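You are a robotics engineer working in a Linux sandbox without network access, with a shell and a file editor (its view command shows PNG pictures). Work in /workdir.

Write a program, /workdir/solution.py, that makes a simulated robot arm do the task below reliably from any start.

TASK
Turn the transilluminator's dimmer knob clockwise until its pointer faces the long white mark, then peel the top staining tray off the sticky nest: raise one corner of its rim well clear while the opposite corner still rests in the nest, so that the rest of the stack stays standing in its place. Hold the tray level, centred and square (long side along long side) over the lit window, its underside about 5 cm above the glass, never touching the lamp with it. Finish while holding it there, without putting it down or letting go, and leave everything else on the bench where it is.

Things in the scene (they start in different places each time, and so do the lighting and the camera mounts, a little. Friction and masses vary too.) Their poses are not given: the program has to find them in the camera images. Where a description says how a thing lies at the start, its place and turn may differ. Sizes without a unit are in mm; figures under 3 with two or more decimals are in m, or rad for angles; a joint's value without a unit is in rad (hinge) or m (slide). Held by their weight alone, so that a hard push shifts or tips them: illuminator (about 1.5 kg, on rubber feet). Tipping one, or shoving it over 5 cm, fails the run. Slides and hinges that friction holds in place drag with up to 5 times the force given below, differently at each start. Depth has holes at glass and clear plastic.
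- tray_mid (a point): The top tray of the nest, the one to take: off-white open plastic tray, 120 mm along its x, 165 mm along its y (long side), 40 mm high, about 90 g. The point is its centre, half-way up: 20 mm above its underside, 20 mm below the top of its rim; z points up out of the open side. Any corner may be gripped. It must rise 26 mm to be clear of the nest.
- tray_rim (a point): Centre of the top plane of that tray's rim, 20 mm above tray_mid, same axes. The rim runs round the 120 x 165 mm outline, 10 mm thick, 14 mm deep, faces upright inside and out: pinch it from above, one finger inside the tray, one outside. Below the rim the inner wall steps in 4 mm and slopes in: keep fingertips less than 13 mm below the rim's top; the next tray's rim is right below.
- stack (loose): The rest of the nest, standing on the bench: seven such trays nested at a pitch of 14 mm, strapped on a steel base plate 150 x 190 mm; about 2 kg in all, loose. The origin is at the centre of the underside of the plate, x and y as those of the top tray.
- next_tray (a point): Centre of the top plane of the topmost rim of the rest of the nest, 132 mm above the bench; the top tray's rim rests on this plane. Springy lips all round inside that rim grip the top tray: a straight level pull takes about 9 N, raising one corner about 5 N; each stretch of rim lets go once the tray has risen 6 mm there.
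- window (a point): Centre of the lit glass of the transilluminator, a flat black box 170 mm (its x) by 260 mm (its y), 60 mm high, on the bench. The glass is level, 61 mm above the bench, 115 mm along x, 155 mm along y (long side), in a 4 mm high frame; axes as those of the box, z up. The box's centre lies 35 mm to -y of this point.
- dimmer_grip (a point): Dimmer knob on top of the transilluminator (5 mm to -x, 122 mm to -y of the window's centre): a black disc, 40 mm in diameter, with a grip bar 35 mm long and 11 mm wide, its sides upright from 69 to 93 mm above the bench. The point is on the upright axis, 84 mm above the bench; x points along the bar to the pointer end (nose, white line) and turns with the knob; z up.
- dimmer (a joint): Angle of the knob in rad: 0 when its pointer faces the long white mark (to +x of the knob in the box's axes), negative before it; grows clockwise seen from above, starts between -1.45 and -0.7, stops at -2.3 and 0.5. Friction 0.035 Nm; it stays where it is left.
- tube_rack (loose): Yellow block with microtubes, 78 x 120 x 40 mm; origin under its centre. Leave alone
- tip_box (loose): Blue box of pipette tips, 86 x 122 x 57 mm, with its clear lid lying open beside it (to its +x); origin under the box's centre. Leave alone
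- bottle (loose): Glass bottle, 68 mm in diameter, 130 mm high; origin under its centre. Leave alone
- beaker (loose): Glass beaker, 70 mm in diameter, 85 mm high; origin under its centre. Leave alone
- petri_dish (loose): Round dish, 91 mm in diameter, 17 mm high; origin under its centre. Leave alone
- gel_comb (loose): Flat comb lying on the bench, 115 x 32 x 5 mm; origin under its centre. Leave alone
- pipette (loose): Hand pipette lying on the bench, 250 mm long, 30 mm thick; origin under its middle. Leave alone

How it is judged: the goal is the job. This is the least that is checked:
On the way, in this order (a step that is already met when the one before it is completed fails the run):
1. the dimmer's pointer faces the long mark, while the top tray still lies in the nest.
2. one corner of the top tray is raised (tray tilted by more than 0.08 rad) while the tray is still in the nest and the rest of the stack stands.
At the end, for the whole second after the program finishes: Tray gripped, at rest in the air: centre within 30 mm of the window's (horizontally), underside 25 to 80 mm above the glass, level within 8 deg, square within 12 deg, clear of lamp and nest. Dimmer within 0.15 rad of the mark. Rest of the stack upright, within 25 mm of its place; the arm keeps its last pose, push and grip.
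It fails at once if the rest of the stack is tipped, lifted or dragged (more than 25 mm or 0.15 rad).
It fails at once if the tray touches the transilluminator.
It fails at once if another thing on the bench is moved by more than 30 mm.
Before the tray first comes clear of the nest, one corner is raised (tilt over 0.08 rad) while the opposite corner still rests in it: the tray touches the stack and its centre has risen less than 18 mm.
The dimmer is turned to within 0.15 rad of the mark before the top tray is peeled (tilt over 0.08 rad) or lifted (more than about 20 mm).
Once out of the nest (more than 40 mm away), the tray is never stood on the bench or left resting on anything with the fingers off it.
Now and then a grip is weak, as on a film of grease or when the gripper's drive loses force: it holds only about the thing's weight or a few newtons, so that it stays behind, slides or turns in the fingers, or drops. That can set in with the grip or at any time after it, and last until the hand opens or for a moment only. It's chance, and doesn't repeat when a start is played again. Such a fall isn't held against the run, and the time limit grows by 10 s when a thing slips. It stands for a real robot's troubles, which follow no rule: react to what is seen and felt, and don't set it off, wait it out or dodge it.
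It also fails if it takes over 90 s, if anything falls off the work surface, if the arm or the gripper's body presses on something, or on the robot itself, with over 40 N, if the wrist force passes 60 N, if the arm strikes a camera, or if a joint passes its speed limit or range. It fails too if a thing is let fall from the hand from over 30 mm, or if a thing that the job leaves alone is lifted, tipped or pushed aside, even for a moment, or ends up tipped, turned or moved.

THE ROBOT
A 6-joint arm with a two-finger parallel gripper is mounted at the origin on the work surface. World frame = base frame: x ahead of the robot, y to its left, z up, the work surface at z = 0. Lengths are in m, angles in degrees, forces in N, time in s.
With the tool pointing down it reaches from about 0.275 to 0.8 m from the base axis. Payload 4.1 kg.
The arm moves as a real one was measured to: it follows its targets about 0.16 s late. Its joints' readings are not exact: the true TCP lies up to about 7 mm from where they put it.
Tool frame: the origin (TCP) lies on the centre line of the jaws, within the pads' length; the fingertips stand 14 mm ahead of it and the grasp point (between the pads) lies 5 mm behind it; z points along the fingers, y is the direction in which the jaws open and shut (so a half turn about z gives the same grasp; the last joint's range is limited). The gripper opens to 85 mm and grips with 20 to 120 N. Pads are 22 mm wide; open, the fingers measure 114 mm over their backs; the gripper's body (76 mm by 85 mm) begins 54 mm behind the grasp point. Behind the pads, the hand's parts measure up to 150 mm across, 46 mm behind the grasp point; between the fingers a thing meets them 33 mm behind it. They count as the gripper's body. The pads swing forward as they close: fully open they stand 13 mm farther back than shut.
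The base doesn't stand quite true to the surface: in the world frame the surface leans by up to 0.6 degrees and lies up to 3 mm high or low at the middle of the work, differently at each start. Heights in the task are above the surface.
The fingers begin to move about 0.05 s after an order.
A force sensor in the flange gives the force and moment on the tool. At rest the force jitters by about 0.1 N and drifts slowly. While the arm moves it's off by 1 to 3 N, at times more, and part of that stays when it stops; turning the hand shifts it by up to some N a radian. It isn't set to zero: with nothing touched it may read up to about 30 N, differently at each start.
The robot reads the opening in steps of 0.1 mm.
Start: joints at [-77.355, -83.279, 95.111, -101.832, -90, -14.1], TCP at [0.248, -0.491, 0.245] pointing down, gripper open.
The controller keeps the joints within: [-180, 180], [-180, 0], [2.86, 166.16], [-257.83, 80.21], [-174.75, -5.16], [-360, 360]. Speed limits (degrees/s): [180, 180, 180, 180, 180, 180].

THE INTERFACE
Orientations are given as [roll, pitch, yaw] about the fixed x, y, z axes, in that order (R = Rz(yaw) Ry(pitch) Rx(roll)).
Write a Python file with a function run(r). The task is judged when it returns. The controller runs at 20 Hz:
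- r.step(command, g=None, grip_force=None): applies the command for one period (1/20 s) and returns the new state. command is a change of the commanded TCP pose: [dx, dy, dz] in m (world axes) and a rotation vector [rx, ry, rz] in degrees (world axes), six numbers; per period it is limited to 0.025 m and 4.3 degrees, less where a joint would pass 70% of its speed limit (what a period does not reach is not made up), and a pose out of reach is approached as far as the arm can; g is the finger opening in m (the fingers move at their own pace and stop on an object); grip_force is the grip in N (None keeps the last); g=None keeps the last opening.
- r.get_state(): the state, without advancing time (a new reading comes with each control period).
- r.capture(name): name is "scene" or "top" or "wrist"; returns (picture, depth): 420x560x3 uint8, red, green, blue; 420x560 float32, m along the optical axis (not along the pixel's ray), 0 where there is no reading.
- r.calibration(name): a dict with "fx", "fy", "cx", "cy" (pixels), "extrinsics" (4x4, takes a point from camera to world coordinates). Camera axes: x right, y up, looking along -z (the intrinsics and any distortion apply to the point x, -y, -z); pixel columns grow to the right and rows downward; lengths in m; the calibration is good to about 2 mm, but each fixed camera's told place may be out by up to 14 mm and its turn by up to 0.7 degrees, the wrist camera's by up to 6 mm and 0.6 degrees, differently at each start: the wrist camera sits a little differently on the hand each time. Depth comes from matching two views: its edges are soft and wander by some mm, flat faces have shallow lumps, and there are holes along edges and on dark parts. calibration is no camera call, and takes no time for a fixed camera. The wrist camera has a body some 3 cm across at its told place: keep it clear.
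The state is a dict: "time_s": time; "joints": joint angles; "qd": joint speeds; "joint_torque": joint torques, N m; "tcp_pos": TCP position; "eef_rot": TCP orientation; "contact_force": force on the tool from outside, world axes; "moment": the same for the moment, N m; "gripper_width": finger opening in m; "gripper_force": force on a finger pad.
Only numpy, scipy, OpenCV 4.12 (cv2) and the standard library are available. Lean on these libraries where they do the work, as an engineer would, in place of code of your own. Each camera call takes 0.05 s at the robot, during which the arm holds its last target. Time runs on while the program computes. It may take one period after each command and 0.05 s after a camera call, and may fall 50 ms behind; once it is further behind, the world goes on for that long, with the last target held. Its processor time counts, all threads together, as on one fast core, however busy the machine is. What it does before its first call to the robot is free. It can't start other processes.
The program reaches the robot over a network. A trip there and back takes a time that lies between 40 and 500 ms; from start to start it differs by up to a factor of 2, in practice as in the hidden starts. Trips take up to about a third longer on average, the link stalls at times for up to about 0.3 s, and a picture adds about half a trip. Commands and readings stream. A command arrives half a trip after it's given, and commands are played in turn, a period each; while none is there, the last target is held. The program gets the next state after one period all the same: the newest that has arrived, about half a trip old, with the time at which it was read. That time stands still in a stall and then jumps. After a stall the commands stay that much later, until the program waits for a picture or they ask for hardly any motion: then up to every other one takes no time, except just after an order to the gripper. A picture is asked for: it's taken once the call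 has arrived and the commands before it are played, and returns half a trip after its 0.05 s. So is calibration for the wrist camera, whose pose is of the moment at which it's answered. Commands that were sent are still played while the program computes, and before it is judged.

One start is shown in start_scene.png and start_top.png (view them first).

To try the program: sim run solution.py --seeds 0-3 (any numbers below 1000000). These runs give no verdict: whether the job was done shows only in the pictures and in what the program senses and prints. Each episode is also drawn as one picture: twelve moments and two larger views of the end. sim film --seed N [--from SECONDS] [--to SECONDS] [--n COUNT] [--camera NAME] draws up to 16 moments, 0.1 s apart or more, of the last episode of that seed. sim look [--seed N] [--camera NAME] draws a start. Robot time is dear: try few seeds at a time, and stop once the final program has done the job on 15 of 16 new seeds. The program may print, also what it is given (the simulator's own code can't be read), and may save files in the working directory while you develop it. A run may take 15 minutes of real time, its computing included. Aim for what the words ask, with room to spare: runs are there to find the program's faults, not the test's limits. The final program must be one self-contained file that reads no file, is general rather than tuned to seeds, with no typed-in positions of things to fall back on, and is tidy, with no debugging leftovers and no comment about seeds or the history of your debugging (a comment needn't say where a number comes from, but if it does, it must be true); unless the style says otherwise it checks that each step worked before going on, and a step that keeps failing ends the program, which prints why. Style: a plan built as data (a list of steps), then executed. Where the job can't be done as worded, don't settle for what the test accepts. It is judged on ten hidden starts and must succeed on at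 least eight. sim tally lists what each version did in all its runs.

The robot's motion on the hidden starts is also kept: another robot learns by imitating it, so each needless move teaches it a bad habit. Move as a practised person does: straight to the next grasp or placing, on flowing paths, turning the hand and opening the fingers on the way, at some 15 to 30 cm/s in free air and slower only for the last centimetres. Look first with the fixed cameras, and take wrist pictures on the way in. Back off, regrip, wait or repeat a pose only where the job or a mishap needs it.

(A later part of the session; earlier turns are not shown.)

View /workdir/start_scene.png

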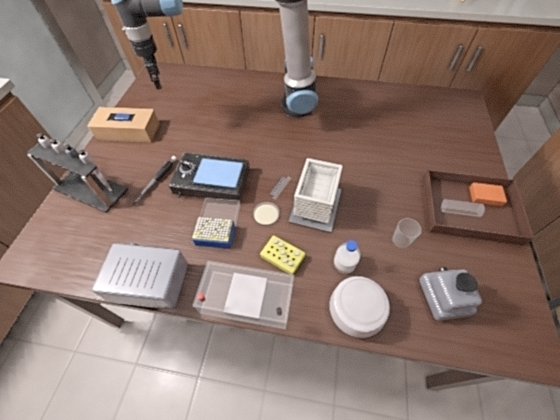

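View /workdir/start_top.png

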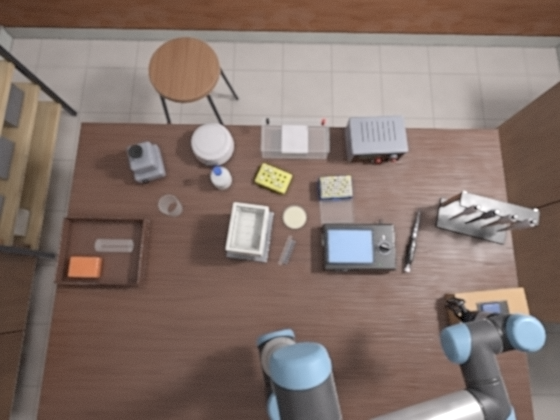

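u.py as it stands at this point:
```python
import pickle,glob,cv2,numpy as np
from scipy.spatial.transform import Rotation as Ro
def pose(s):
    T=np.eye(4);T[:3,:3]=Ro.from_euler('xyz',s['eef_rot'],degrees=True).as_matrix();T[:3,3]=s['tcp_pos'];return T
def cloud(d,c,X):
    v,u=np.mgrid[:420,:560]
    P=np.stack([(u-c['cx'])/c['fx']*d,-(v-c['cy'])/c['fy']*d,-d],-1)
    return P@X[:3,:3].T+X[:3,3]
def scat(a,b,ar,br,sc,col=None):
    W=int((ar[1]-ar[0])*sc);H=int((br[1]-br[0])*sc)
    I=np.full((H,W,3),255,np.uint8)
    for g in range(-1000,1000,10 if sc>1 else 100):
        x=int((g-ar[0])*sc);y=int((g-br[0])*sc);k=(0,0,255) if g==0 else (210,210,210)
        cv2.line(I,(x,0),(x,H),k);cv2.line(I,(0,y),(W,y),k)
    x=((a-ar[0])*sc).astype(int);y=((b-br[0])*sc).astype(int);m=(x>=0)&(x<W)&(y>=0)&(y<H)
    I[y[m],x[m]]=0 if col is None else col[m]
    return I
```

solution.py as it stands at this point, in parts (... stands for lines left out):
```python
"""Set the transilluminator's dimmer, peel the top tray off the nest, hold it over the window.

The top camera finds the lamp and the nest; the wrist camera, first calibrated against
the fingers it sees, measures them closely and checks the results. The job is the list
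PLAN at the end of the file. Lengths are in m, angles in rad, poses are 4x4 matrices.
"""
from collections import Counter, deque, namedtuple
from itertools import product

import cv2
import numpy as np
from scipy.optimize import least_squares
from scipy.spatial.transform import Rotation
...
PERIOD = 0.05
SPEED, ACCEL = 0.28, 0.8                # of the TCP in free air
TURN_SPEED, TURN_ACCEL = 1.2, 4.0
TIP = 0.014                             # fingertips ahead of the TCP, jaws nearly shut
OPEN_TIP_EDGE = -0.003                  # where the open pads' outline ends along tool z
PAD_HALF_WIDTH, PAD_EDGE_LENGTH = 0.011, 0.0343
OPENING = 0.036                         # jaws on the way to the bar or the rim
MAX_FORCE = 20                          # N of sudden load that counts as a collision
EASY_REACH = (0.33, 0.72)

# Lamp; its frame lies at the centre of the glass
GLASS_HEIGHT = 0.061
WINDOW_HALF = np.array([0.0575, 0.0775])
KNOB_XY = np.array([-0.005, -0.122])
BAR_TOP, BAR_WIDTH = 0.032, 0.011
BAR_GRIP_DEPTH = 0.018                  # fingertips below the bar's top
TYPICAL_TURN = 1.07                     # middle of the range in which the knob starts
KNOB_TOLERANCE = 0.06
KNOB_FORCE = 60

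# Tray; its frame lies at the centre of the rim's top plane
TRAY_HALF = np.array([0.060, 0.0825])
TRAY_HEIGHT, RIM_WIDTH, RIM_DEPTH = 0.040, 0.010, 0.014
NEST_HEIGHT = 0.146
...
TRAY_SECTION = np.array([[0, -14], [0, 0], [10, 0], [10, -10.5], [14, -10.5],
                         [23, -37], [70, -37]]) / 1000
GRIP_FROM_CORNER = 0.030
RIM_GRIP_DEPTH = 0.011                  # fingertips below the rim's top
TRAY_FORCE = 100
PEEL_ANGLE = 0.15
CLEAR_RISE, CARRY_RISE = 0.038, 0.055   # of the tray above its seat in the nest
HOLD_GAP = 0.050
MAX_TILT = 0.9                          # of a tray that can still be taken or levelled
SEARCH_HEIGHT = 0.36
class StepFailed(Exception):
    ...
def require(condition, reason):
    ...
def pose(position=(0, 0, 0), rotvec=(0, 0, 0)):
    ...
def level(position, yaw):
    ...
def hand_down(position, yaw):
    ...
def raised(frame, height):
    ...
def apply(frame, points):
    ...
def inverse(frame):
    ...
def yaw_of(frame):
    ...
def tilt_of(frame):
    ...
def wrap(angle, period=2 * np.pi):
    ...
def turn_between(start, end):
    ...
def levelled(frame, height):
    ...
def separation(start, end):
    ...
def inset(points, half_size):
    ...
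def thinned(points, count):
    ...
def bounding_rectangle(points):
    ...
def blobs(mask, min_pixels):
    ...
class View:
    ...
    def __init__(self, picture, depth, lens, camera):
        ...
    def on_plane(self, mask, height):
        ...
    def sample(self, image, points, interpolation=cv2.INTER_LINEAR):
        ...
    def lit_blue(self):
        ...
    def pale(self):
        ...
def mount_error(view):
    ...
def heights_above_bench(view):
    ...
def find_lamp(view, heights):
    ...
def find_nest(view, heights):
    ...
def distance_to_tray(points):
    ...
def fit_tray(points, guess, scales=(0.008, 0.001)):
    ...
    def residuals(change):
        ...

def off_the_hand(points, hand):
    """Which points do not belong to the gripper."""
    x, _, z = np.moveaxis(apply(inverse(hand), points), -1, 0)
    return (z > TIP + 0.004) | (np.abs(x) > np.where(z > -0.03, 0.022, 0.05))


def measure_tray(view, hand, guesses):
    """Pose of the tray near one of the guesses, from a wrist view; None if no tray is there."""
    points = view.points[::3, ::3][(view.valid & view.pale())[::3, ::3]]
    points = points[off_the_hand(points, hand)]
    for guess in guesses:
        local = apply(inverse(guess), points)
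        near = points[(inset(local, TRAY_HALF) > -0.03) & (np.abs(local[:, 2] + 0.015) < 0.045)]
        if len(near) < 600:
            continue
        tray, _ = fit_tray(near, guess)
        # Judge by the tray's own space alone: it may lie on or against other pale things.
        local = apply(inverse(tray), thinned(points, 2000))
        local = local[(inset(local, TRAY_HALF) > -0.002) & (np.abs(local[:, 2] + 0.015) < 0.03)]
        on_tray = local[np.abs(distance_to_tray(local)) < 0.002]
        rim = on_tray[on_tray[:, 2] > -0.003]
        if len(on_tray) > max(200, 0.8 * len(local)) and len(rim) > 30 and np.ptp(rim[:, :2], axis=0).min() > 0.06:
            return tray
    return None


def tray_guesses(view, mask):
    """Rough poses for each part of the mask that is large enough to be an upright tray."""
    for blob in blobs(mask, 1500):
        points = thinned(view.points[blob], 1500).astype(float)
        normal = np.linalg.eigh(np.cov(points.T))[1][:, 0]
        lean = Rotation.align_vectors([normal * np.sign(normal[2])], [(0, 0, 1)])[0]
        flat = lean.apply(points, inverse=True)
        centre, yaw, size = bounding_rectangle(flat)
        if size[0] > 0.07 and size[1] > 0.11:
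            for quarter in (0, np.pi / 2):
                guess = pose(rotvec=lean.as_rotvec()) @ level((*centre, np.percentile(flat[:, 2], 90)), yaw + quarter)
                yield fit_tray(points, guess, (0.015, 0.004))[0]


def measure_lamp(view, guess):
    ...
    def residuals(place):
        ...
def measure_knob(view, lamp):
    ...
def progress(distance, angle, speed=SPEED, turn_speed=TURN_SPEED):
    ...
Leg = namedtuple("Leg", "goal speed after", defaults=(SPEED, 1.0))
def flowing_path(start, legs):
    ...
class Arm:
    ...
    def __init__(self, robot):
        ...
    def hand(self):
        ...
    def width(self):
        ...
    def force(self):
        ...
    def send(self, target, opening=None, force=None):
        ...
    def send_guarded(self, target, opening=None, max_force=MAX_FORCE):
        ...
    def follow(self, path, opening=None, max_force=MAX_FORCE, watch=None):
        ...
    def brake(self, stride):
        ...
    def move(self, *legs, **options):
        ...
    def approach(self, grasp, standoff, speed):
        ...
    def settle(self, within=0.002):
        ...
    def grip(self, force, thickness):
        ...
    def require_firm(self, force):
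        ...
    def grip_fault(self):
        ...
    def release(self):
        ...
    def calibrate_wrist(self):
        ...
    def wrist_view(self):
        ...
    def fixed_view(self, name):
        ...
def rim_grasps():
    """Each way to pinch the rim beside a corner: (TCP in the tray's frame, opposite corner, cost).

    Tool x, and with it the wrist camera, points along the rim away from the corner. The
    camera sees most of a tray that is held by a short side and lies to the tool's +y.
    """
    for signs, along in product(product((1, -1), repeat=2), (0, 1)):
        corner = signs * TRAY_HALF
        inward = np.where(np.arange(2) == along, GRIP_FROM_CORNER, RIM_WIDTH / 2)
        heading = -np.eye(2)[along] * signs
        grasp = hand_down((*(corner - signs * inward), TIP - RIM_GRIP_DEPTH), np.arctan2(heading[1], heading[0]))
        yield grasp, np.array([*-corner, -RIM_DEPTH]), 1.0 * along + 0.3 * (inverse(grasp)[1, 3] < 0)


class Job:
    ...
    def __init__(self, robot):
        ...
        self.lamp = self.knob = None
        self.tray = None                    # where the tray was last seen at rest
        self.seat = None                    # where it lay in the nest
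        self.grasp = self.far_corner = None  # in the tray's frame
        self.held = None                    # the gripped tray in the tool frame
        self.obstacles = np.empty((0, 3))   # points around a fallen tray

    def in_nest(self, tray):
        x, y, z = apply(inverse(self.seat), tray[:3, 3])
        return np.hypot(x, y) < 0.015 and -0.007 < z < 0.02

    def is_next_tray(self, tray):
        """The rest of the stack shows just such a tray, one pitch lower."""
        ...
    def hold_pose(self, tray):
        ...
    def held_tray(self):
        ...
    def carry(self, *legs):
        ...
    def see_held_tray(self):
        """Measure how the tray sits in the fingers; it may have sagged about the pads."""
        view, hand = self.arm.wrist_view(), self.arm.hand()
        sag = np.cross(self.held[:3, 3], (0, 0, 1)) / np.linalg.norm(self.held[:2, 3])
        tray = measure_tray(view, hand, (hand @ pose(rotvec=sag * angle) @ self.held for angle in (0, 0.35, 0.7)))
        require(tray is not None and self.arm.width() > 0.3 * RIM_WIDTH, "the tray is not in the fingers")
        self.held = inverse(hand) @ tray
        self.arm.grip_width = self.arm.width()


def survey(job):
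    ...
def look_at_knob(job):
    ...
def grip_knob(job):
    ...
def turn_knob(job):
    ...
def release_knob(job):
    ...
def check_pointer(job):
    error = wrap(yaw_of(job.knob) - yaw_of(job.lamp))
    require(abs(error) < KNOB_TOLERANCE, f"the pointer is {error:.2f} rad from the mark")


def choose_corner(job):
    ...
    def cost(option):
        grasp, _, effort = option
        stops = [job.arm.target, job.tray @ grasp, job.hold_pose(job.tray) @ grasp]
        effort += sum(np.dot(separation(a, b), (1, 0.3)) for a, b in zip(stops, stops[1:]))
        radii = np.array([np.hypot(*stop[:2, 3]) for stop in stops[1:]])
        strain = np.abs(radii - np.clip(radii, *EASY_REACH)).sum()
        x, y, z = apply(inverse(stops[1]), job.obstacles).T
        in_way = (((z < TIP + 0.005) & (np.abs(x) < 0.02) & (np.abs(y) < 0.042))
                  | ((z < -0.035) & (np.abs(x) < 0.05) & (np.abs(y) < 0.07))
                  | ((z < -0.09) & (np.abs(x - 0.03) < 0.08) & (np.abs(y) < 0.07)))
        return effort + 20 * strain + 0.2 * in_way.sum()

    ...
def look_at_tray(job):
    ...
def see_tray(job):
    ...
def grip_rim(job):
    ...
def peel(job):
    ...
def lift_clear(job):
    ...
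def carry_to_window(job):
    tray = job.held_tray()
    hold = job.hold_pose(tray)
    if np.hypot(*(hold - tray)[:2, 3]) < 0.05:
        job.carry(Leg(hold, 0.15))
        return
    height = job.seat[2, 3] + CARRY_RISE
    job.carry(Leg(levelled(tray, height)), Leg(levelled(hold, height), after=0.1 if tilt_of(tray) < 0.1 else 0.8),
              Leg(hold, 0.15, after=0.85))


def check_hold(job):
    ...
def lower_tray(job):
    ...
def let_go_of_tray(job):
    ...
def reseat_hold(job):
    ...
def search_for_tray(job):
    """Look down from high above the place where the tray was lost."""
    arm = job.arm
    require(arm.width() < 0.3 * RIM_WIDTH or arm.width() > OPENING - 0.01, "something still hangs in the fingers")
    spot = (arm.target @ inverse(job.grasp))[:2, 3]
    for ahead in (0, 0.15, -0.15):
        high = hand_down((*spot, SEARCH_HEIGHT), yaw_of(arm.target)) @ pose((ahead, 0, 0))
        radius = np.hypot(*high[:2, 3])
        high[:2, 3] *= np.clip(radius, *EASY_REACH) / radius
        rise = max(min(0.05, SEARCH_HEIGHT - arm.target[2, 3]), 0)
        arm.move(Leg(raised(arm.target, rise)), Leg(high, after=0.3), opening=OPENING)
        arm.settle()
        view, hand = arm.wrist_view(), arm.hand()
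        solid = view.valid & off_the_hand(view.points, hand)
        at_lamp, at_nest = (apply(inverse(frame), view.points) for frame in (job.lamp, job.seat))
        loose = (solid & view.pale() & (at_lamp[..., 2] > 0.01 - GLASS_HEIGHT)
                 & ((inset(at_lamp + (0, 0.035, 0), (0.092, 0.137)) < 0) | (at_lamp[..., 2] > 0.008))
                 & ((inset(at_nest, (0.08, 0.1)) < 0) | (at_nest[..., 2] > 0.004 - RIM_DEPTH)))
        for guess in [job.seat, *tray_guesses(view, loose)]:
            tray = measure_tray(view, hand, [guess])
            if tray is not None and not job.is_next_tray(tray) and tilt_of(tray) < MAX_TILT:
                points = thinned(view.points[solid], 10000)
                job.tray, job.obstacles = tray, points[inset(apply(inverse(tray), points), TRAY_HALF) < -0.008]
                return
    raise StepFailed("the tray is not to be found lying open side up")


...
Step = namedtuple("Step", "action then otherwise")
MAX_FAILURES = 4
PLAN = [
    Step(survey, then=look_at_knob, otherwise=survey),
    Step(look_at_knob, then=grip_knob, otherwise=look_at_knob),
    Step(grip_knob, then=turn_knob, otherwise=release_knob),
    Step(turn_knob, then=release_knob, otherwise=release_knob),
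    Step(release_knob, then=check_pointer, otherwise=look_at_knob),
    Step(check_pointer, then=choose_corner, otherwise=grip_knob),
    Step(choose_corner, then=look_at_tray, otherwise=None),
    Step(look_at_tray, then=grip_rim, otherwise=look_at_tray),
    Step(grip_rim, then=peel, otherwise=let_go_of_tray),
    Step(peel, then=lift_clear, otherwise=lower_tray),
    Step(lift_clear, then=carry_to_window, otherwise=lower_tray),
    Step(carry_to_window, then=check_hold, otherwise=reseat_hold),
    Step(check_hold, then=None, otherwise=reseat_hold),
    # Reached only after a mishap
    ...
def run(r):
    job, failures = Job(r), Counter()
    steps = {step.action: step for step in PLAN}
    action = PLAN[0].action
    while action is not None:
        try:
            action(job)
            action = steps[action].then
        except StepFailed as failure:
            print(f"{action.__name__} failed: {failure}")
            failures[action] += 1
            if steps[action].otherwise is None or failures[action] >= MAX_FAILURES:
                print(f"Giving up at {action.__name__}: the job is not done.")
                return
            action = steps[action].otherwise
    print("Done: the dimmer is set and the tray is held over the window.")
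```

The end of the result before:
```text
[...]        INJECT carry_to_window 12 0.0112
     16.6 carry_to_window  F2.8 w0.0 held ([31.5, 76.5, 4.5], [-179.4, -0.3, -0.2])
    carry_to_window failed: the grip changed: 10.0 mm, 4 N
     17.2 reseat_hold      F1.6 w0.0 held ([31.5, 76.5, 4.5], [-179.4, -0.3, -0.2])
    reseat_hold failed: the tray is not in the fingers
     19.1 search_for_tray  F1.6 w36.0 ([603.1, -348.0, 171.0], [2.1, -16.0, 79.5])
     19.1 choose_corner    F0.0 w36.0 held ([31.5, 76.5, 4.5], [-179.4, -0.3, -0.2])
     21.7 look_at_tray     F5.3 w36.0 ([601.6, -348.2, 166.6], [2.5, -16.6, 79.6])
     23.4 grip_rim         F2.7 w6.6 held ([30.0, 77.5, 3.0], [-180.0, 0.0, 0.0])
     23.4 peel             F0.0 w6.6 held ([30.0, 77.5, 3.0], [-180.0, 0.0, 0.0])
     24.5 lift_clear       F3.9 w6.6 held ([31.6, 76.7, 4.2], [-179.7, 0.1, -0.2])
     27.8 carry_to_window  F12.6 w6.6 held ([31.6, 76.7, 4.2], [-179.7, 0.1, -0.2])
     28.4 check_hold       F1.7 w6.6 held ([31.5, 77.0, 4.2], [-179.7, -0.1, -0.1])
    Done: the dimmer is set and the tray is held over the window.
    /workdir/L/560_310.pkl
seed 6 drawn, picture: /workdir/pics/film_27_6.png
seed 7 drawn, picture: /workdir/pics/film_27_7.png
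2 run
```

```bash
cd /workdir; for s in $(seq 20 43); do sim look --seed $s --camera top; done | tail -3; ls pics | grep -v film | head -30; cat > v.py <<'E'
from u import *
import solution as S
for f in sorted(glob.glob('L/*.pkl')):
    o=pickle.load(open(f,'rb'));out=f
    for tag,n,(im,d),s in o['pics']:
        if tag in('look_at_knob','look_at_tray','check_hold'):
            v=S.View(im,d,o['lens'],pose(s)@o['mount'])
            if 'knob' in tag:
                L=S.apply(S.inverse(o['lamp']),v.points);i=S.inset(L,S.WINDOW_HALF)
                a=v.valid&(i>.003)&(abs(L[...,2])<.003);b=v.valid&(i<-.003)&(i>-.02)&(abs(L[...,2])<.006)
                out+=' win%s %.2f frame %.3f'%(np.percentile(v.hsv[a],[2,98],axis=0).T.astype(int).tolist(),v.lit_blue()[a].mean(),v.lit_blue()[b].mean())
            elif 'hold' in tag:
                L=S.apply(S.inverse(pose(s)@o['held']),v.points[v.valid]);m=abs(S.distance_to_tray(L))<.001
                out+=' tray%s'%np.percentile(v.hsv[v.valid][m][:,1:],[3,97],axis=0).T.astype(int).tolist()
    print(out)
o=pickle.load(open('L/492_267.pkl','rb'))
t=np.array([l[3]['time_s'] for l in o['log']]);P=np.array([l[3]['tcp_pos'] for l in o['log']])
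k=np.r_[True,np.diff(t)>0];t=t[k];P=P[k];v=np.linalg.norm(np.gradient(P,t,axis=0),axis=1)
I=np.full((400,1600,3),255,'u1')
for y in(0.1,.2,.3):cv2.line(I,(0,int(390-y*1000)),(1600,int(390-y*1000)),(200,200,200))
cv2.polylines(I,[np.c_[t*80,390-v*1000].astype('i4')],False,(0,0,0));cv2.polylines(I,[np.c_[t*80,390-P[:,2]*1000].astype('i4')],False,(0,0,255));cv2.imwrite('a.png',I)
E
python3 v.py
```

View /workdir/a.png

```text
picture: /workdir/pics/look_22.png
picture: /workdir/pics/look_23.png
picture: /workdir/pics/look_24.png
look_1.png
look_10.png
look_11.png
look_12.png
look_13.png
look_14.png
look_15.png
look_16.png
look_17.png
look_18.png
look_19.png
look_2.png
look_20.png
look_21.png
look_22.png
look_23.png
look_24.png
look_3.png
look_4.png
look_5.png
look_6.png
look_7.png
look_8.png
look_9.png
part_0_2.png
L/439_255.pkl win[[107, 108], [74, 80], [217, 253]] 1.00 frame 0.000 tray[[6, 12], [105, 213]]
L/445_324.pkl
L/450_334.pkl win[[107, 107], [74, 78], [204, 251]] 1.00 frame 0.000 tray[[7, 18], [91, 205]]
L/492_267.pkl win[[106, 108], [72, 79], [226, 255]] 1.00 frame 0.000 tray[[5, 12], [105, 215]]
L/515_232.pkl win[[107, 107], [78, 81], [217, 244]] 1.00 frame 0.000 tray[[5, 12], [101, 212]]
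L/515_233.pkl win[[107, 107], [78, 81], [217, 245]] 1.00 frame 0.000 tray[[5, 12], [102, 212]]
L/532_275.pkl win[[107, 107], [71, 77], [218, 252]] 1.00 frame 0.000 tray[[8, 15], [82, 207]]
L/560_310.pkl win[[106, 107], [78, 82], [206, 237]] 1.00 frame 0.000 tray[[4, 11], [94, 196]]
L/590_247.pkl
L/596_193.pkl win[[106, 107], [75, 81], [218, 255]] 1.00 frame 0.000 tray[[7, 13], [96, 204]]
L/596_247.pkl win[[106, 107], [72, 77], [225, 243]] 1.00 frame 0.000 tray[[9, 16], [104, 212]]
L/599_192.pkl
```

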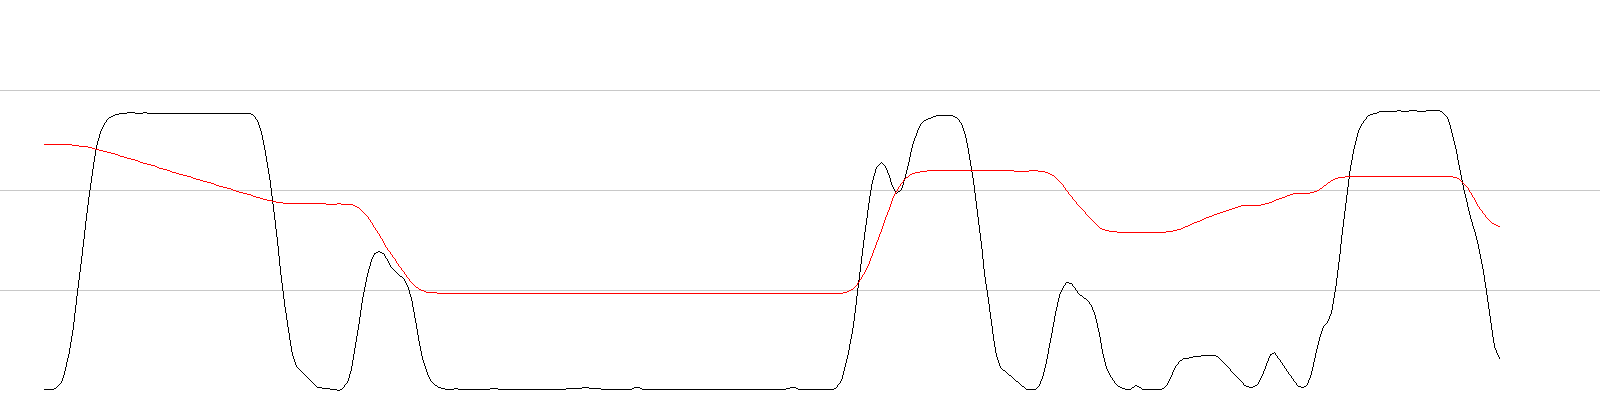

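```bash
cd /workdir; python3 -c "
import cv2,numpy as np
I=[cv2.resize(cv2.imread('pics/look_%d.png'%i),(560,420))[110:330,130:460] for i in range(1,25)]
cv2.imwrite('a.png',np.vstack([np.hstack(I[i:i+6]) for i in range(0,24,6)]))"
```

View /workdir/a.png

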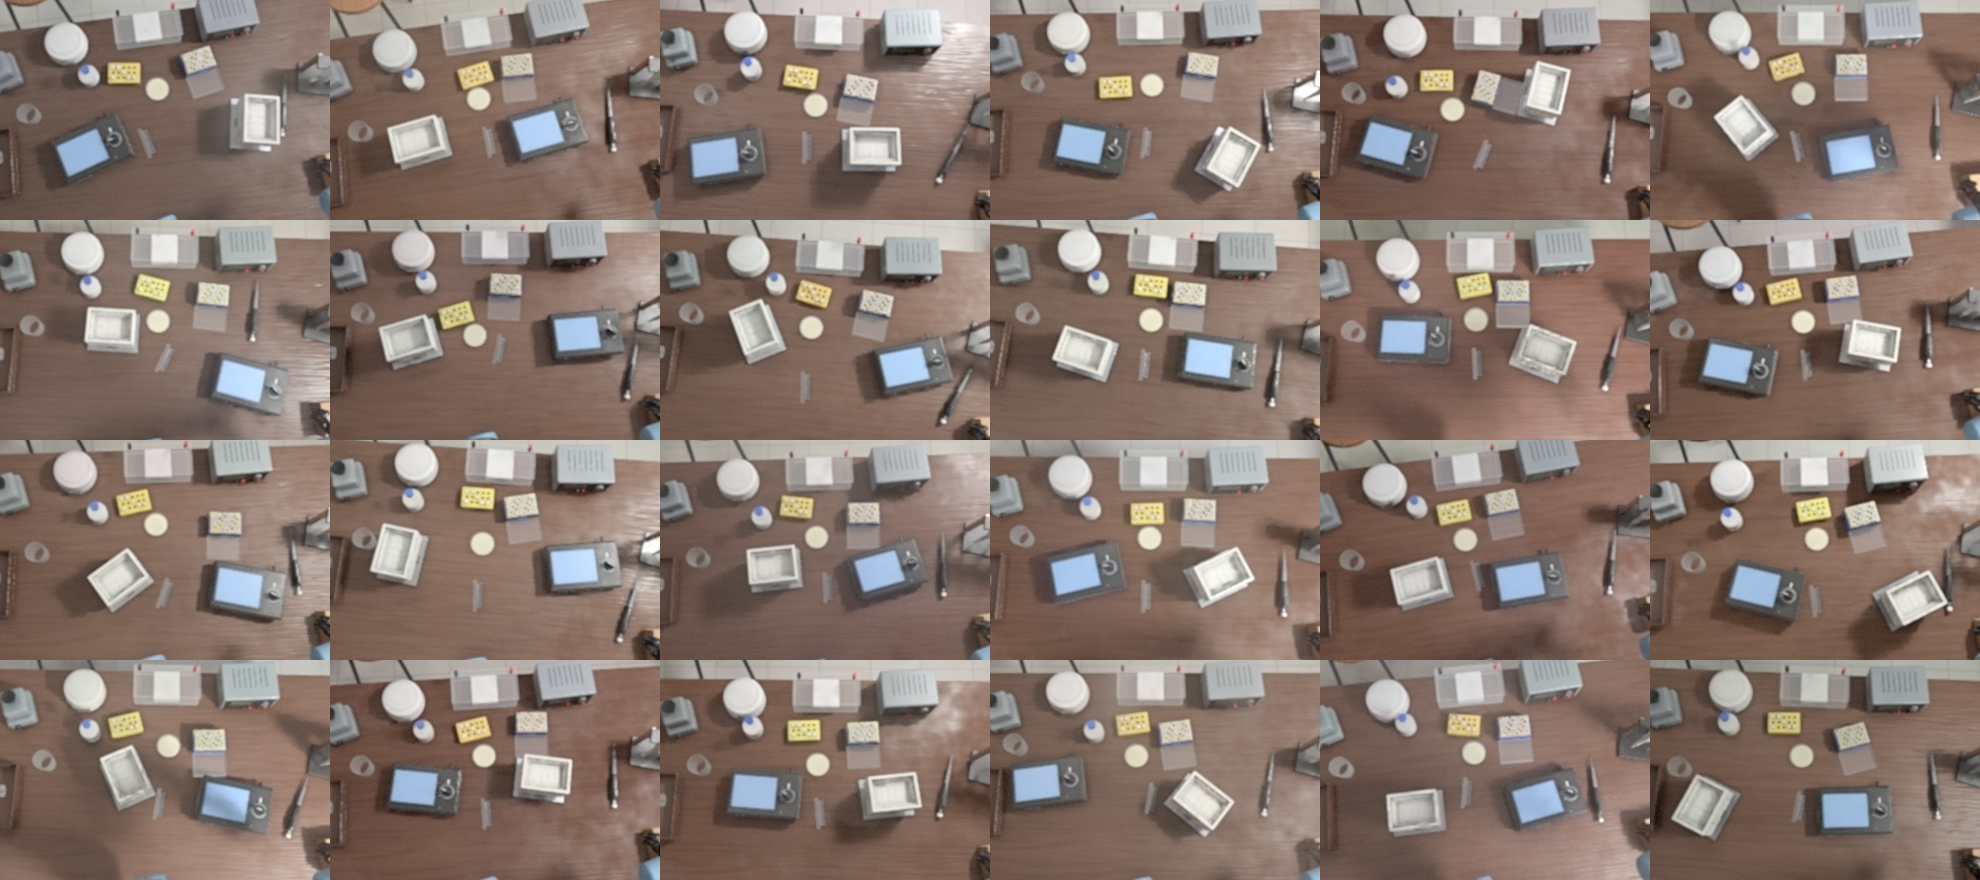

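```bash
cd /workdir; python3 - <<'E'
from u import *
import solution as S
for f in sorted(glob.glob('d/p*.pkl')):
    o=pickle.load(open(f,'rb'));im,d,c=o['top'];v=S.View(im,d,c,c['extrinsics']);P=v.points[v.valid]
    for h in(.1,.18):
        Q=P[(P[:,2]>h)&(P[:,0]>.4)&(P[:,0]<.72)&(P[:,1]<-.43)&(P[:,1]>-.8)];print(h,np.percentile(Q,[1,99],axis=0).round(2).tolist(),end=' ')
    print()
s=open('solution.py').read()
def rep(a,b):
    global s
    assert s.count(a)==1,a
    s=s.replace(a,b)
rep('''        tray = measure_tray(view, hand, (hand @ pose(rotvec=sag * angle) @ self.held for angle in (0, 0.35, 0.7)))
        require(tray is not None and self.arm.width() > 0.3 * RIM_WIDTH, "the tray is not in the fingers")
        self.held = inverse(hand) @ tray
''','''        guesses = (hand @ pose(rotvec=sag * angle) @ self.held for angle in (0, 0.35, 0.7))
        tray = measure_tray(view, hand, guesses)
        require(tray is not None and self.arm.width() > 0.3 * RIM_WIDTH
                and separation(tray @ self.grasp, hand)[0] < 0.02, "the tray is not in the fingers")
        self.held = inverse(hand) @ tray
''')
rep('''        if len(on_tray) > max(200, 0.8 * len(local)) and len(rim) > 30 and np.ptp(rim[:, :2], axis=0).min() > 0.06:
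''','''        if (len(on_tray) > max(200, 0.8 * len(local))
                and len(rim) > 30 and np.ptp(rim[:, :2], axis=0).min() > 0.06):
''')
rep('''                guess = pose(rotvec=lean.as_rotvec()) @ level((*centre, np.percentile(flat[:, 2], 90)), yaw + quarter)
                yield fit_tray(points, guess, (0.015, 0.004))[0]
''','''                guess = level((*centre, np.percentile(flat[:, 2], 90)), yaw + quarter)
                yield fit_tray(points, pose(rotvec=lean.as_rotvec()) @ guess, (0.015, 0.004))[0]
''')
rep('''        grasp = hand_down((*(corner - signs * inward), TIP - RIM_GRIP_DEPTH), np.arctan2(heading[1], heading[0]))
''','''        grasp = hand_down((*(corner - signs * inward), TIP - RIM_GRIP_DEPTH),
                          np.arctan2(heading[1], heading[0]))
''')
rep('''    job.carry(Leg(levelled(tray, height)), Leg(levelled(hold, height), after=0.1 if tilt_of(tray) < 0.1 else 0.8),
''','''    job.carry(Leg(levelled(tray, height)),
              Leg(levelled(hold, height), after=0.1 if tilt_of(tray) < 0.1 else 0.8),
''')
rep('''    error = wrap(yaw_of(job.knob) - yaw_of(job.lamp))
''','''    error = job.pointer_error()
''')
rep('''    def in_nest(''','''    def pointer_error(self):
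        return wrap(yaw_of(self.knob) - yaw_of(self.lamp))

    def in_nest(''')
rep('''    print("Done: the dimmer is set and the tray is held over the window.")
''','''    tray = inverse(job.lamp) @ job.held_tray()
    print(f"Done: pointer {job.pointer_error():.3f} rad from the mark; tray held "
          f"{(tray[2, 3] - TRAY_HEIGHT) * 1000:.0f} mm over the glass, "
          f"{np.hypot(*tray[:2, 3]) * 1000:.0f} mm off centre, tilted {np.degrees(tilt_of(tray)):.1f} deg, "
          f"turned {np.degrees(wrap(yaw_of(tray), np.pi)):.1f} deg.")
''')
rep("KNOB_XY = np.array([-0.005, -0.122])\n","BOX_CENTRE, BOX_HALF = np.array([0, -0.035, 0]), np.array([0.085, 0.130])\nKNOB_XY = np.array([-0.005, -0.122])\n")
a=s.index("        at_lamp, at_nest =");b=s.index("        for guess in [job.seat")
s=s[:a]+'''        loose = solid & view.pale() & off_the_fixtures(view.points, job.lamp, job.seat)
'''+s[b:]
rep('''def measure_tray(''','''def off_the_fixtures(points, lamp, seat):
    """Which points belong neither to the bench, nor to the lamp, nor to the rest of the stack."""
    at_lamp, at_nest = apply(inverse(lamp), points), apply(inverse(seat), points)
    bench = at_lamp[..., 2] < 0.01 - GLASS_HEIGHT
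    box = (inset(at_lamp - BOX_CENTRE, BOX_HALF) > -0.007) & (at_lamp[..., 2] < 0.008)
    stack = (inset(at_nest, TRAY_HALF) > -0.02) & (at_nest[..., 2] < 0.004 - RIM_DEPTH)
    return ~(bench | box | stack)


def measure_tray(''')
rep('''    require(arm.width() < 0.3 * RIM_WIDTH or arm.width() > OPENING - 0.01, "something still hangs in the fingers")
''','''    require(not 0.3 * RIM_WIDTH < arm.width() < OPENING - 0.01, "the tray hangs askew in the fingers")
''')
rep('''                job.tray, job.obstacles = tray, points[inset(apply(inverse(tray), points), TRAY_HALF) < -0.008]
''','''                job.obstacles = points[inset(apply(inverse(tray), points), TRAY_HALF) < -0.008]
                job.tray = tray
''')
rep("        in_way = (((z","        # The room needed by the fingers, by the gripper's body, and by the wrist with its camera\n        in_way = (((z")
rep("wrist camera, first calibrated against\nthe fingers it sees","wrist camera, first calibrated against\nthe fingers it sees")
open('solution.py','w').write(s)
E
awk 'length>110{print FILENAME": "FNR": "length}' solution.py; sed -n '/^# -* moving/,$p' solution.py
```

```text
0.1 [[0.55, -0.8, 0.11], [0.66, -0.59, 0.23]] 0.18 [[0.55, -0.8, 0.18], [0.65, -0.59, 0.23]] 
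0.1 [[0.54, -0.79, 0.11], [0.65, -0.56, 0.2]] 0.18 [[0.54, -0.77, 0.18], [0.61, -0.57, 0.21]] 
0.1 [[0.56, -0.79, 0.11], [0.67, -0.58, 0.23]] 0.18 [[0.56, -0.8, 0.18], [0.66, -0.58, 0.23]] 
0.1 [[0.55, -0.8, 0.11], [0.66, -0.58, 0.22]] 0.18 [[0.55, -0.8, 0.18], [0.65, -0.58, 0.22]] 
0.1 [[0.54, -0.79, 0.11], [0.64, -0.58, 0.22]] 0.18 [[0.54, -0.79, 0.18], [0.63, -0.59, 0.22]] 
0.1 [[0.55, -0.8, 0.11], [0.65, -0.58, 0.21]] 0.18 [[0.54, -0.79, 0.18], [0.61, -0.59, 0.21]] 
solution.py: 722: 111
# ---------------------------------------------------------------- moving

def progress(distance, angle, speed=SPEED, turn_speed=TURN_SPEED):
    """Share of a move done after each period: smooth ramps around a steady cruise."""
    cruise = max(distance / speed, angle / turn_speed, PERIOD)
    ramp = np.pi / 2 * max(distance / ACCEL, angle / TURN_ACCEL) / cruise
    if ramp > cruise:
        ramp = cruise = np.sqrt(ramp * cruise)
    ticks = max(3, round(ramp / PERIOD))
    window = np.sin(np.pi * (np.arange(ticks) + 0.5) / ticks)
    rates = np.convolve(np.ones(int(np.ceil(cruise / PERIOD))), window)
    return np.cumsum(rates) / rates.sum()


# A straight move to a pose; it sets off when the leg before it has done the share `after`.
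Leg = namedtuple("Leg", "goal speed after", defaults=(SPEED, 1.0))


def flowing_path(start, legs):
    """Poses, one a period, along legs that overlap so that the corners are rounded."""
    moves, begin, previous, shares = [], 0, start, None
    for leg in legs:
        if shares is not None:
            begin += min(int(np.searchsorted(shares, leg.after)) + 1, len(shares))
        shift, turn = leg.goal[:3, 3] - previous[:3, 3], turn_between(previous, leg.goal)
        shares = progress(np.linalg.norm(shift), np.linalg.norm(turn), leg.speed)
        moves.append((begin, shares, shift, turn))
        previous = leg.goal
    for tick in range(max(begin + len(shares) for begin, shares, _, _ in moves)):
        frame = start.copy()
        for begin, shares, shift, turn in moves:
            share = np.interp(tick - begin, np.arange(len(shares)), shares, left=0)
            frame[:3, :3] = Rotation.from_rotvec(share * turn).as_matrix() @ frame[:3, :3]
            frame[:3, 3] += share * shift
        yield frame


class Arm:
    """The robot, commanded in absolute poses."""

    def __init__(self, robot):
        self.robot = robot
        self.state = robot.get_state()
        self.target = self.hand()
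        self.lens = self.mount = self.grip_width = None
        self.recent = deque(maxlen=10)      # (hand pose, force) of the last periods

    def hand(self):
        turn = Rotation.from_euler("xyz", self.state["eef_rot"], degrees=True)
        return pose(self.state["tcp_pos"], turn.as_rotvec())

    def width(self):
        return self.state["gripper_width"]

    def force(self):
        """The force reading in tool axes, in which its bias stays put."""
        return self.state["contact_force"] @ self.hand()[:3, :3]

    def send(self, target, opening=None, force=None):
        command = np.r_[target[:3, 3] - self.target[:3, 3], np.degrees(turn_between(self.target, target))]
        self.state = self.robot.step(command, opening, force)
        self.target = target

    def send_guarded(self, target, opening=None, max_force=MAX_FORCE):
        """Send a target; on a sudden rise of force, go back to where the hand was before it."""
        self.send(target, opening)
        self.recent.append((self.hand(), self.force()))
        free, unloaded = self.recent[0]
        load = np.linalg.norm(self.force() - unloaded)
        if load > max_force:
            self.recent.clear()
            for frame in flowing_path(self.target, [Leg(free)]):
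                self.send(frame)
            raise StepFailed(f"the hand met {load:.0f} N")

    def follow(self, path, opening=None, max_force=MAX_FORCE, watch=None):
        """Play a path; brake and fail if `watch` reports a fault."""
        for frame in path:
            stride = inverse(self.target) @ frame
            self.send_guarded(frame, opening, max_force)
            opening = None
            fault = watch and watch()
            if fault:
                self.brake(stride)
                raise StepFailed(fault)

    def brake(self, stride):
        for share in (0.8, 0.6, 0.4, 0.2):
            self.send(self.target @ pose(share * stride[:3, 3], share * turn_between(np.eye(4), stride)))

    def move(self, *legs, **options):
        self.follow(flowing_path(self.target, legs), **options)

    def approach(self, grasp, standoff, speed):
        """Come down along the fingers; fingers already astride the thing just line up."""
        offset = apply(inverse(grasp), self.target[:3, 3])
        if np.hypot(*offset[:2]) < 0.006 and offset[2] > -standoff:
            self.move(Leg(grasp, speed))
        else:
            self.move(Leg(grasp @ pose((0, 0, -standoff))), Leg(grasp, speed, after=0.5))

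    def settle(self, within=0.002):
        """Let the arm catch up with its target."""
        for _ in range(40):
            distance, angle = separation(self.hand(), self.target)
            if distance < within and angle < 6 * within:
                return
            self.send_guarded(self.target)
        self.target = self.hand()
        raise StepFailed("the arm does not reach its target")

    def grip(self, force, thickness):
        """Close the jaws on something, and check that it is there and firmly held."""
        self.settle(0.003)
        self.send(self.target, 0.0, force)
        widths = [self.width()]
        for _ in range(40):
            time = self.state["time_s"]
            self.send(self.target)
            if self.state["time_s"] > time:
                widths.append(self.width())
            if widths[-1] < OPENING - 0.01 and len(widths) > 2 and np.ptp(widths[-3:]) < 0.0004:
                break
        self.recent.clear()
        # The fingers flex, so the opening reads a few mm less than the thing is thick.
        require(-0.006 < self.width() - thickness < 0.003, f"the jaws closed to {self.width() * 1000:.1f} mm")
        self.require_firm(force)
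        self.grip_width = self.width()

    def require_firm(self, force):
        require(self.state["gripper_force"] > force / 2, "the grip is weak")

    def grip_fault(self):
        """The opening moves when the grip slackens or the thing slides out."""
        if abs(self.width() - self.grip_width) > 0.002:
            return f"the grip changed: {self.width() * 1000:.1f} mm, {self.state['gripper_force']:.0f} N"
        return None

    def release(self):
        self.send(self.target, OPENING)
        for _ in range(30):
            if self.width() > OPENING - 0.008:
                break
            self.send(self.target)
        self.recent.clear()

    def calibrate_wrist(self):
        picture, depth = self.robot.capture("wrist")
        self.lens = self.robot.calibration("wrist")
        told = inverse(self.hand()) @ np.asarray(self.lens["extrinsics"])
        self.mount = pose(-mount_error(View(picture, depth, self.lens, told))) @ told

    def wrist_view(self):
        picture, depth = self.robot.capture("wrist")
        self.state = self.robot.get_state()
        return View(picture, depth, self.lens, self.hand() @ self.mount)

    def fixed_view(self, name):
        lens = self.robot.calibration(name)
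        return View(*self.robot.capture(name), lens, np.asarray(lens["extrinsics"]))


# ---------------------------------------------------------------- the steps

def rim_grasps():
    """Each way to pinch the rim beside a corner: (TCP in the tray's frame, opposite corner, cost).

    Tool x, and with it the wrist camera, points along the rim away from the corner. The
    camera sees most of a tray that is held by a short side and lies to the tool's +y.
    """
    for signs, along in product(product((1, -1), repeat=2), (0, 1)):
        corner = signs * TRAY_HALF
        inward = np.where(np.arange(2) == along, GRIP_FROM_CORNER, RIM_WIDTH / 2)
        heading = -np.eye(2)[along] * signs
        grasp = hand_down((*(corner - signs * inward), TIP - RIM_GRIP_DEPTH),
                          np.arctan2(heading[1], heading[0]))
        yield grasp, np.array([*-corner, -RIM_DEPTH]), 1.0 * along + 0.3 * (inverse(grasp)[1, 3] < 0)


class Job:
    """The arm and what is known of the scene."""

    def __init__(self, robot):
        self.arm = Arm(robot)
        self.lamp = self.knob = None
        self.tray = None                    # where the tray was last seen at rest
        self.seat = None                    # where it lay in the nest
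        self.grasp = self.far_corner = None  # in the tray's frame
        self.held = None                    # the gripped tray in the tool frame
        self.obstacles = np.empty((0, 3))   # points around a fallen tray

    def pointer_error(self):
        return wrap(yaw_of(self.knob) - yaw_of(self.lamp))

    def in_nest(self, tray):
        x, y, z = apply(inverse(self.seat), tray[:3, 3])
        return np.hypot(x, y) < 0.015 and -0.007 < z < 0.02

    def is_next_tray(self, tray):
        """The rest of the stack shows just such a tray, one pitch lower."""
        return np.linalg.norm(apply(inverse(self.seat), tray[:3, 3]) + (0, 0, RIM_DEPTH)) < 0.007

    def hold_pose(self, tray):
        """Where a tray is to be held: over the window, by the lesser turn."""
        yaw = yaw_of(tray) + wrap(yaw_of(self.lamp) - yaw_of(tray), np.pi)
        return level(self.lamp[:3, 3] + (0, 0, HOLD_GAP + TRAY_HEIGHT), yaw)

    def held_tray(self):
        return self.arm.target @ self.held

    def carry(self, *legs):
        """Move the gripped tray along legs given as poses of the tray."""
        self.arm.move(*(leg._replace(goal=leg.goal @ inverse(self.held)) for leg in legs),
                      watch=self.arm.grip_fault)

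    def see_held_tray(self):
        """Measure how the tray sits in the fingers; it may have sagged about the pads."""
        view, hand = self.arm.wrist_view(), self.arm.hand()
        sag = np.cross(self.held[:3, 3], (0, 0, 1)) / np.linalg.norm(self.held[:2, 3])
        guesses = (hand @ pose(rotvec=sag * angle) @ self.held for angle in (0, 0.35, 0.7))
        tray = measure_tray(view, hand, guesses)
        require(tray is not None and self.arm.width() > 0.3 * RIM_WIDTH
                and separation(tray @ self.grasp, hand)[0] < 0.02, "the tray is not in the fingers")
        self.held = inverse(hand) @ tray
        self.arm.grip_width = self.arm.width()


def survey(job):
    view = job.arm.fixed_view("top")
    heights = heights_above_bench(view)
    job.lamp, job.tray = find_lamp(view, heights), find_nest(view, heights)
    job.arm.calibrate_wrist()


def look_at_knob(job):
    over = hand_down(apply(job.lamp, (*KNOB_XY, 0.125)), yaw_of(job.lamp) + TYPICAL_TURN)
    job.arm.move(Leg(over @ pose((-0.015, 0, 0))), opening=OPENING)
    job.arm.settle()
    view = job.arm.wrist_view()
    job.lamp = measure_lamp(view, job.lamp)
    job.knob = measure_knob(view, job.lamp)


def grip_knob(job):
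    grasp = hand_down(job.knob[:3, 3] + (0, 0, TIP - BAR_GRIP_DEPTH), yaw_of(job.knob))
    job.arm.approach(grasp, standoff=0.05, speed=0.12)
    job.arm.grip(KNOB_FORCE, BAR_WIDTH)


def turn_knob(job):
    arm = job.arm
    arm.move(Leg(hand_down(arm.target[:3, 3], yaw_of(job.lamp))), max_force=30, watch=arm.grip_fault)
    arm.settle(0.003)


def release_knob(job):
    job.arm.release()
    job.knob = measure_knob(job.arm.wrist_view(), job.lamp)


def check_pointer(job):
    error = job.pointer_error()
    require(abs(error) < KNOB_TOLERANCE, f"the pointer is {error:.2f} rad from the mark")


def choose_corner(job):
    """Take the corner that is free, well within reach, and costs the least travel and turning."""
    def cost(option):
        grasp, _, effort = option
        stops = [job.arm.target, job.tray @ grasp, job.hold_pose(job.tray) @ grasp]
        effort += sum(np.dot(separation(a, b), (1, 0.3)) for a, b in zip(stops, stops[1:]))
        radii = np.array([np.hypot(*stop[:2, 3]) for stop in stops[1:]])
        strain = np.abs(radii - np.clip(radii, *EASY_REACH)).sum()
        x, y, z = apply(inverse(stops[1]), job.obstacles).T
        # The room needed by the fingers, by the gripper's body, and by the wrist with its camera
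        in_way = (((z < TIP + 0.005) & (np.abs(x) < 0.02) & (np.abs(y) < 0.042))
                  | ((z < -0.035) & (np.abs(x) < 0.05) & (np.abs(y) < 0.07))
                  | ((z < -0.09) & (np.abs(x - 0.03) < 0.08) & (np.abs(y) < 0.07)))
        return effort + 20 * strain + 0.2 * in_way.sum()

    job.grasp, job.far_corner, _ = min(rim_grasps(), key=cost)


def look_at_tray(job):
    arm = job.arm
    over = job.tray @ job.grasp @ pose((0, 0, -0.07))
    climb = over[2, 3] - arm.target[2, 3]
    arm.move(Leg(raised(arm.target, max(climb, 0))), Leg(raised(over, max(-climb, 0)), after=0.45),
             Leg(over, after=0.7), opening=OPENING)
    see_tray(job)


def see_tray(job):
    job.arm.settle()
    tray = measure_tray(job.arm.wrist_view(), job.arm.hand(), [job.tray])
    require(tray is not None, "the wrist camera does not find the tray")
    if job.seat is None:
        job.seat = tray
    require(not job.is_next_tray(tray), "the tray has left the nest")
    job.tray = tray


def grip_rim(job):
    job.arm.approach(job.tray @ job.grasp, standoff=0.035, speed=0.1)
    job.arm.grip(TRAY_FORCE, RIM_WIDTH)
    job.held = inverse(job.grasp)


def peel(job):
    """Hinge the tray up about the corner opposite the fingers."""
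    if not job.in_nest(job.tray):
        return
    corner = job.far_corner
    diagonal = np.array([*corner[:2], 0]) / np.linalg.norm(corner[:2])
    hinge = np.cross((0, 0, 1), diagonal)
    raised_already = -(job.tray[:3, :3] @ diagonal) @ job.seat[:3, 2]
    angle = max(PEEL_ANGLE - raised_already, 0)
    shares = progress(angle * 2 * np.linalg.norm(TRAY_HALF), angle, speed=0.04)
    job.arm.follow((job.tray @ pose(corner, hinge * angle * share) @ pose(-corner) @ inverse(job.held)
                    for share in shares), watch=job.arm.grip_fault)
    job.see_held_tray()
    job.arm.require_firm(TRAY_FORCE)
    require(tilt_of(job.held_tray()) > 0.7 * PEEL_ANGLE, "the corner has not come up")
    require(apply(job.held_tray() - job.tray, corner)[2] < 0.006, "the opposite corner has come up too")


def lift_clear(job):
    clear = levelled(job.tray, job.seat[2, 3] + CLEAR_RISE)
    if job.in_nest(job.tray):
        job.carry(Leg(clear, 0.1))
    else:
        clear[2, 3] = max(clear[2, 3], job.tray[2, 3] + 0.05)
        job.carry(Leg(raised(job.tray, 0.03), 0.1), Leg(clear, after=0.5))
    job.see_held_tray()
    job.arm.require_firm(TRAY_FORCE)
    distance, angle = separation(job.held_tray(), clear)
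    require(distance < 0.008 and angle < 0.08, "the tray has shifted in the fingers")


def carry_to_window(job):
    tray = job.held_tray()
    hold = job.hold_pose(tray)
    if np.hypot(*(hold - tray)[:2, 3]) < 0.05:
        job.carry(Leg(hold, 0.15))
        return
    height = job.seat[2, 3] + CARRY_RISE
    job.carry(Leg(levelled(tray, height)),
              Leg(levelled(hold, height), after=0.1 if tilt_of(tray) < 0.1 else 0.8),
              Leg(hold, 0.15, after=0.85))


def check_hold(job):
    job.arm.settle()
    job.see_held_tray()
    distance, angle = separation(job.held_tray(), job.hold_pose(job.held_tray()))
    require(distance < 0.008 and angle < 0.05, f"the tray is {distance * 1000:.0f} mm and {angle:.2f} rad off")


def lower_tray(job):
    """Bring a doubtfully held tray back to just above where it lay.

    The fingertips stay above that rim, so they meet nothing if the tray has gone ahead.
    """
    arm = job.arm
    gap = RIM_GRIP_DEPTH + 0.005
    low = raised(job.tray @ job.grasp, gap)
    if arm.target[2, 3] > low[2, 3]:
        job.see_held_tray()
        drop = min(arm.target[2, 3] - low[2, 3], job.held_tray()[2, 3] - job.tray[2, 3] - gap)
        if drop > 0:
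            arm.move(Leg(raised(arm.target, -drop), 0.08), watch=arm.grip_fault)
            arm.settle(0.004)


def let_go_of_tray(job):
    job.arm.release()
    see_tray(job)


def reseat_hold(job):
    """Go on with a tray that is still in the fingers, however it now sits there."""
    job.arm.settle(0.005)
    job.see_held_tray()
    require(tilt_of(job.held @ job.grasp) < MAX_TILT, "the tray hangs too steeply to be levelled")


def search_for_tray(job):
    """Look down from high above the place where the tray was lost."""
    arm = job.arm
    require(not 0.3 * RIM_WIDTH < arm.width() < OPENING - 0.01, "the tray hangs askew in the fingers")
    spot = (arm.target @ inverse(job.grasp))[:2, 3]
    for ahead in (0, 0.15, -0.15):
        high = hand_down((*spot, SEARCH_HEIGHT), yaw_of(arm.target)) @ pose((ahead, 0, 0))
        radius = np.hypot(*high[:2, 3])
        high[:2, 3] *= np.clip(radius, *EASY_REACH) / radius
        rise = max(min(0.05, SEARCH_HEIGHT - arm.target[2, 3]), 0)
        arm.move(Leg(raised(arm.target, rise)), Leg(high, after=0.3), opening=OPENING)
        arm.settle()
        view, hand = arm.wrist_view(), arm.hand()
        solid = view.valid & off_the_hand(view.points, hand)
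        loose = solid & view.pale() & off_the_fixtures(view.points, job.lamp, job.seat)
        for guess in [job.seat, *tray_guesses(view, loose)]:
            tray = measure_tray(view, hand, [guess])
            if tray is not None and not job.is_next_tray(tray) and tilt_of(tray) < MAX_TILT:
                points = thinned(view.points[solid], 10000)
                job.obstacles = points[inset(apply(inverse(tray), points), TRAY_HALF) < -0.008]
                job.tray = tray
                return
    raise StepFailed("the tray is not to be found lying open side up")


# ---------------------------------------------------------------- the plan

# Each step names what comes next when it has worked and when it has failed.
Step = namedtuple("Step", "action then otherwise")
MAX_FAILURES = 4

PLAN = [
    Step(survey, then=look_at_knob, otherwise=survey),
    Step(look_at_knob, then=grip_knob, otherwise=look_at_knob),
    Step(grip_knob, then=turn_knob, otherwise=release_knob),
    Step(turn_knob, then=release_knob, otherwise=release_knob),
    Step(release_knob, then=check_pointer, otherwise=look_at_knob),
    Step(check_pointer, then=choose_corner, otherwise=grip_knob),
    Step(choose_corner, then=look_at_tray, otherwise=None),
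    Step(look_at_tray, then=grip_rim, otherwise=look_at_tray),
    Step(grip_rim, then=peel, otherwise=let_go_of_tray),
    Step(peel, then=lift_clear, otherwise=lower_tray),
    Step(lift_clear, then=carry_to_window, otherwise=lower_tray),
    Step(carry_to_window, then=check_hold, otherwise=reseat_hold),
    Step(check_hold, then=None, otherwise=reseat_hold),
    # Reached only after a mishap
    Step(lower_tray, then=let_go_of_tray, otherwise=let_go_of_tray),
    Step(let_go_of_tray, then=grip_rim, otherwise=search_for_tray),
    Step(reseat_hold, then=carry_to_window, otherwise=search_for_tray),
    Step(search_for_tray, then=choose_corner, otherwise=None),
]


def run(r):
    job, failures = Job(r), Counter()
    steps = {step.action: step for step in PLAN}
    action = PLAN[0].action
    while action is not None:
        try:
            action(job)
            action = steps[action].then
        except StepFailed as failure:
            print(f"{action.__name__} failed: {failure}")
            failures[action] += 1
            if steps[action].otherwise is None or failures[action] >= MAX_FAILURES:
                print(f"Giving up at {action.__name__}: the job is not done.")
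                return
            action = steps[action].otherwise
    tray = inverse(job.lamp) @ job.held_tray()
    print(f"Done: pointer {job.pointer_error():.3f} rad from the mark; tray held "
          f"{(tray[2, 3] - TRAY_HEIGHT) * 1000:.0f} mm over the glass, "
          f"{np.hypot(*tray[:2, 3]) * 1000:.0f} mm off centre, tilted {np.degrees(tilt_of(tray)):.1f} deg, "
          f"turned {np.degrees(wrap(yaw_of(tray), np.pi)):.1f} deg.")
```

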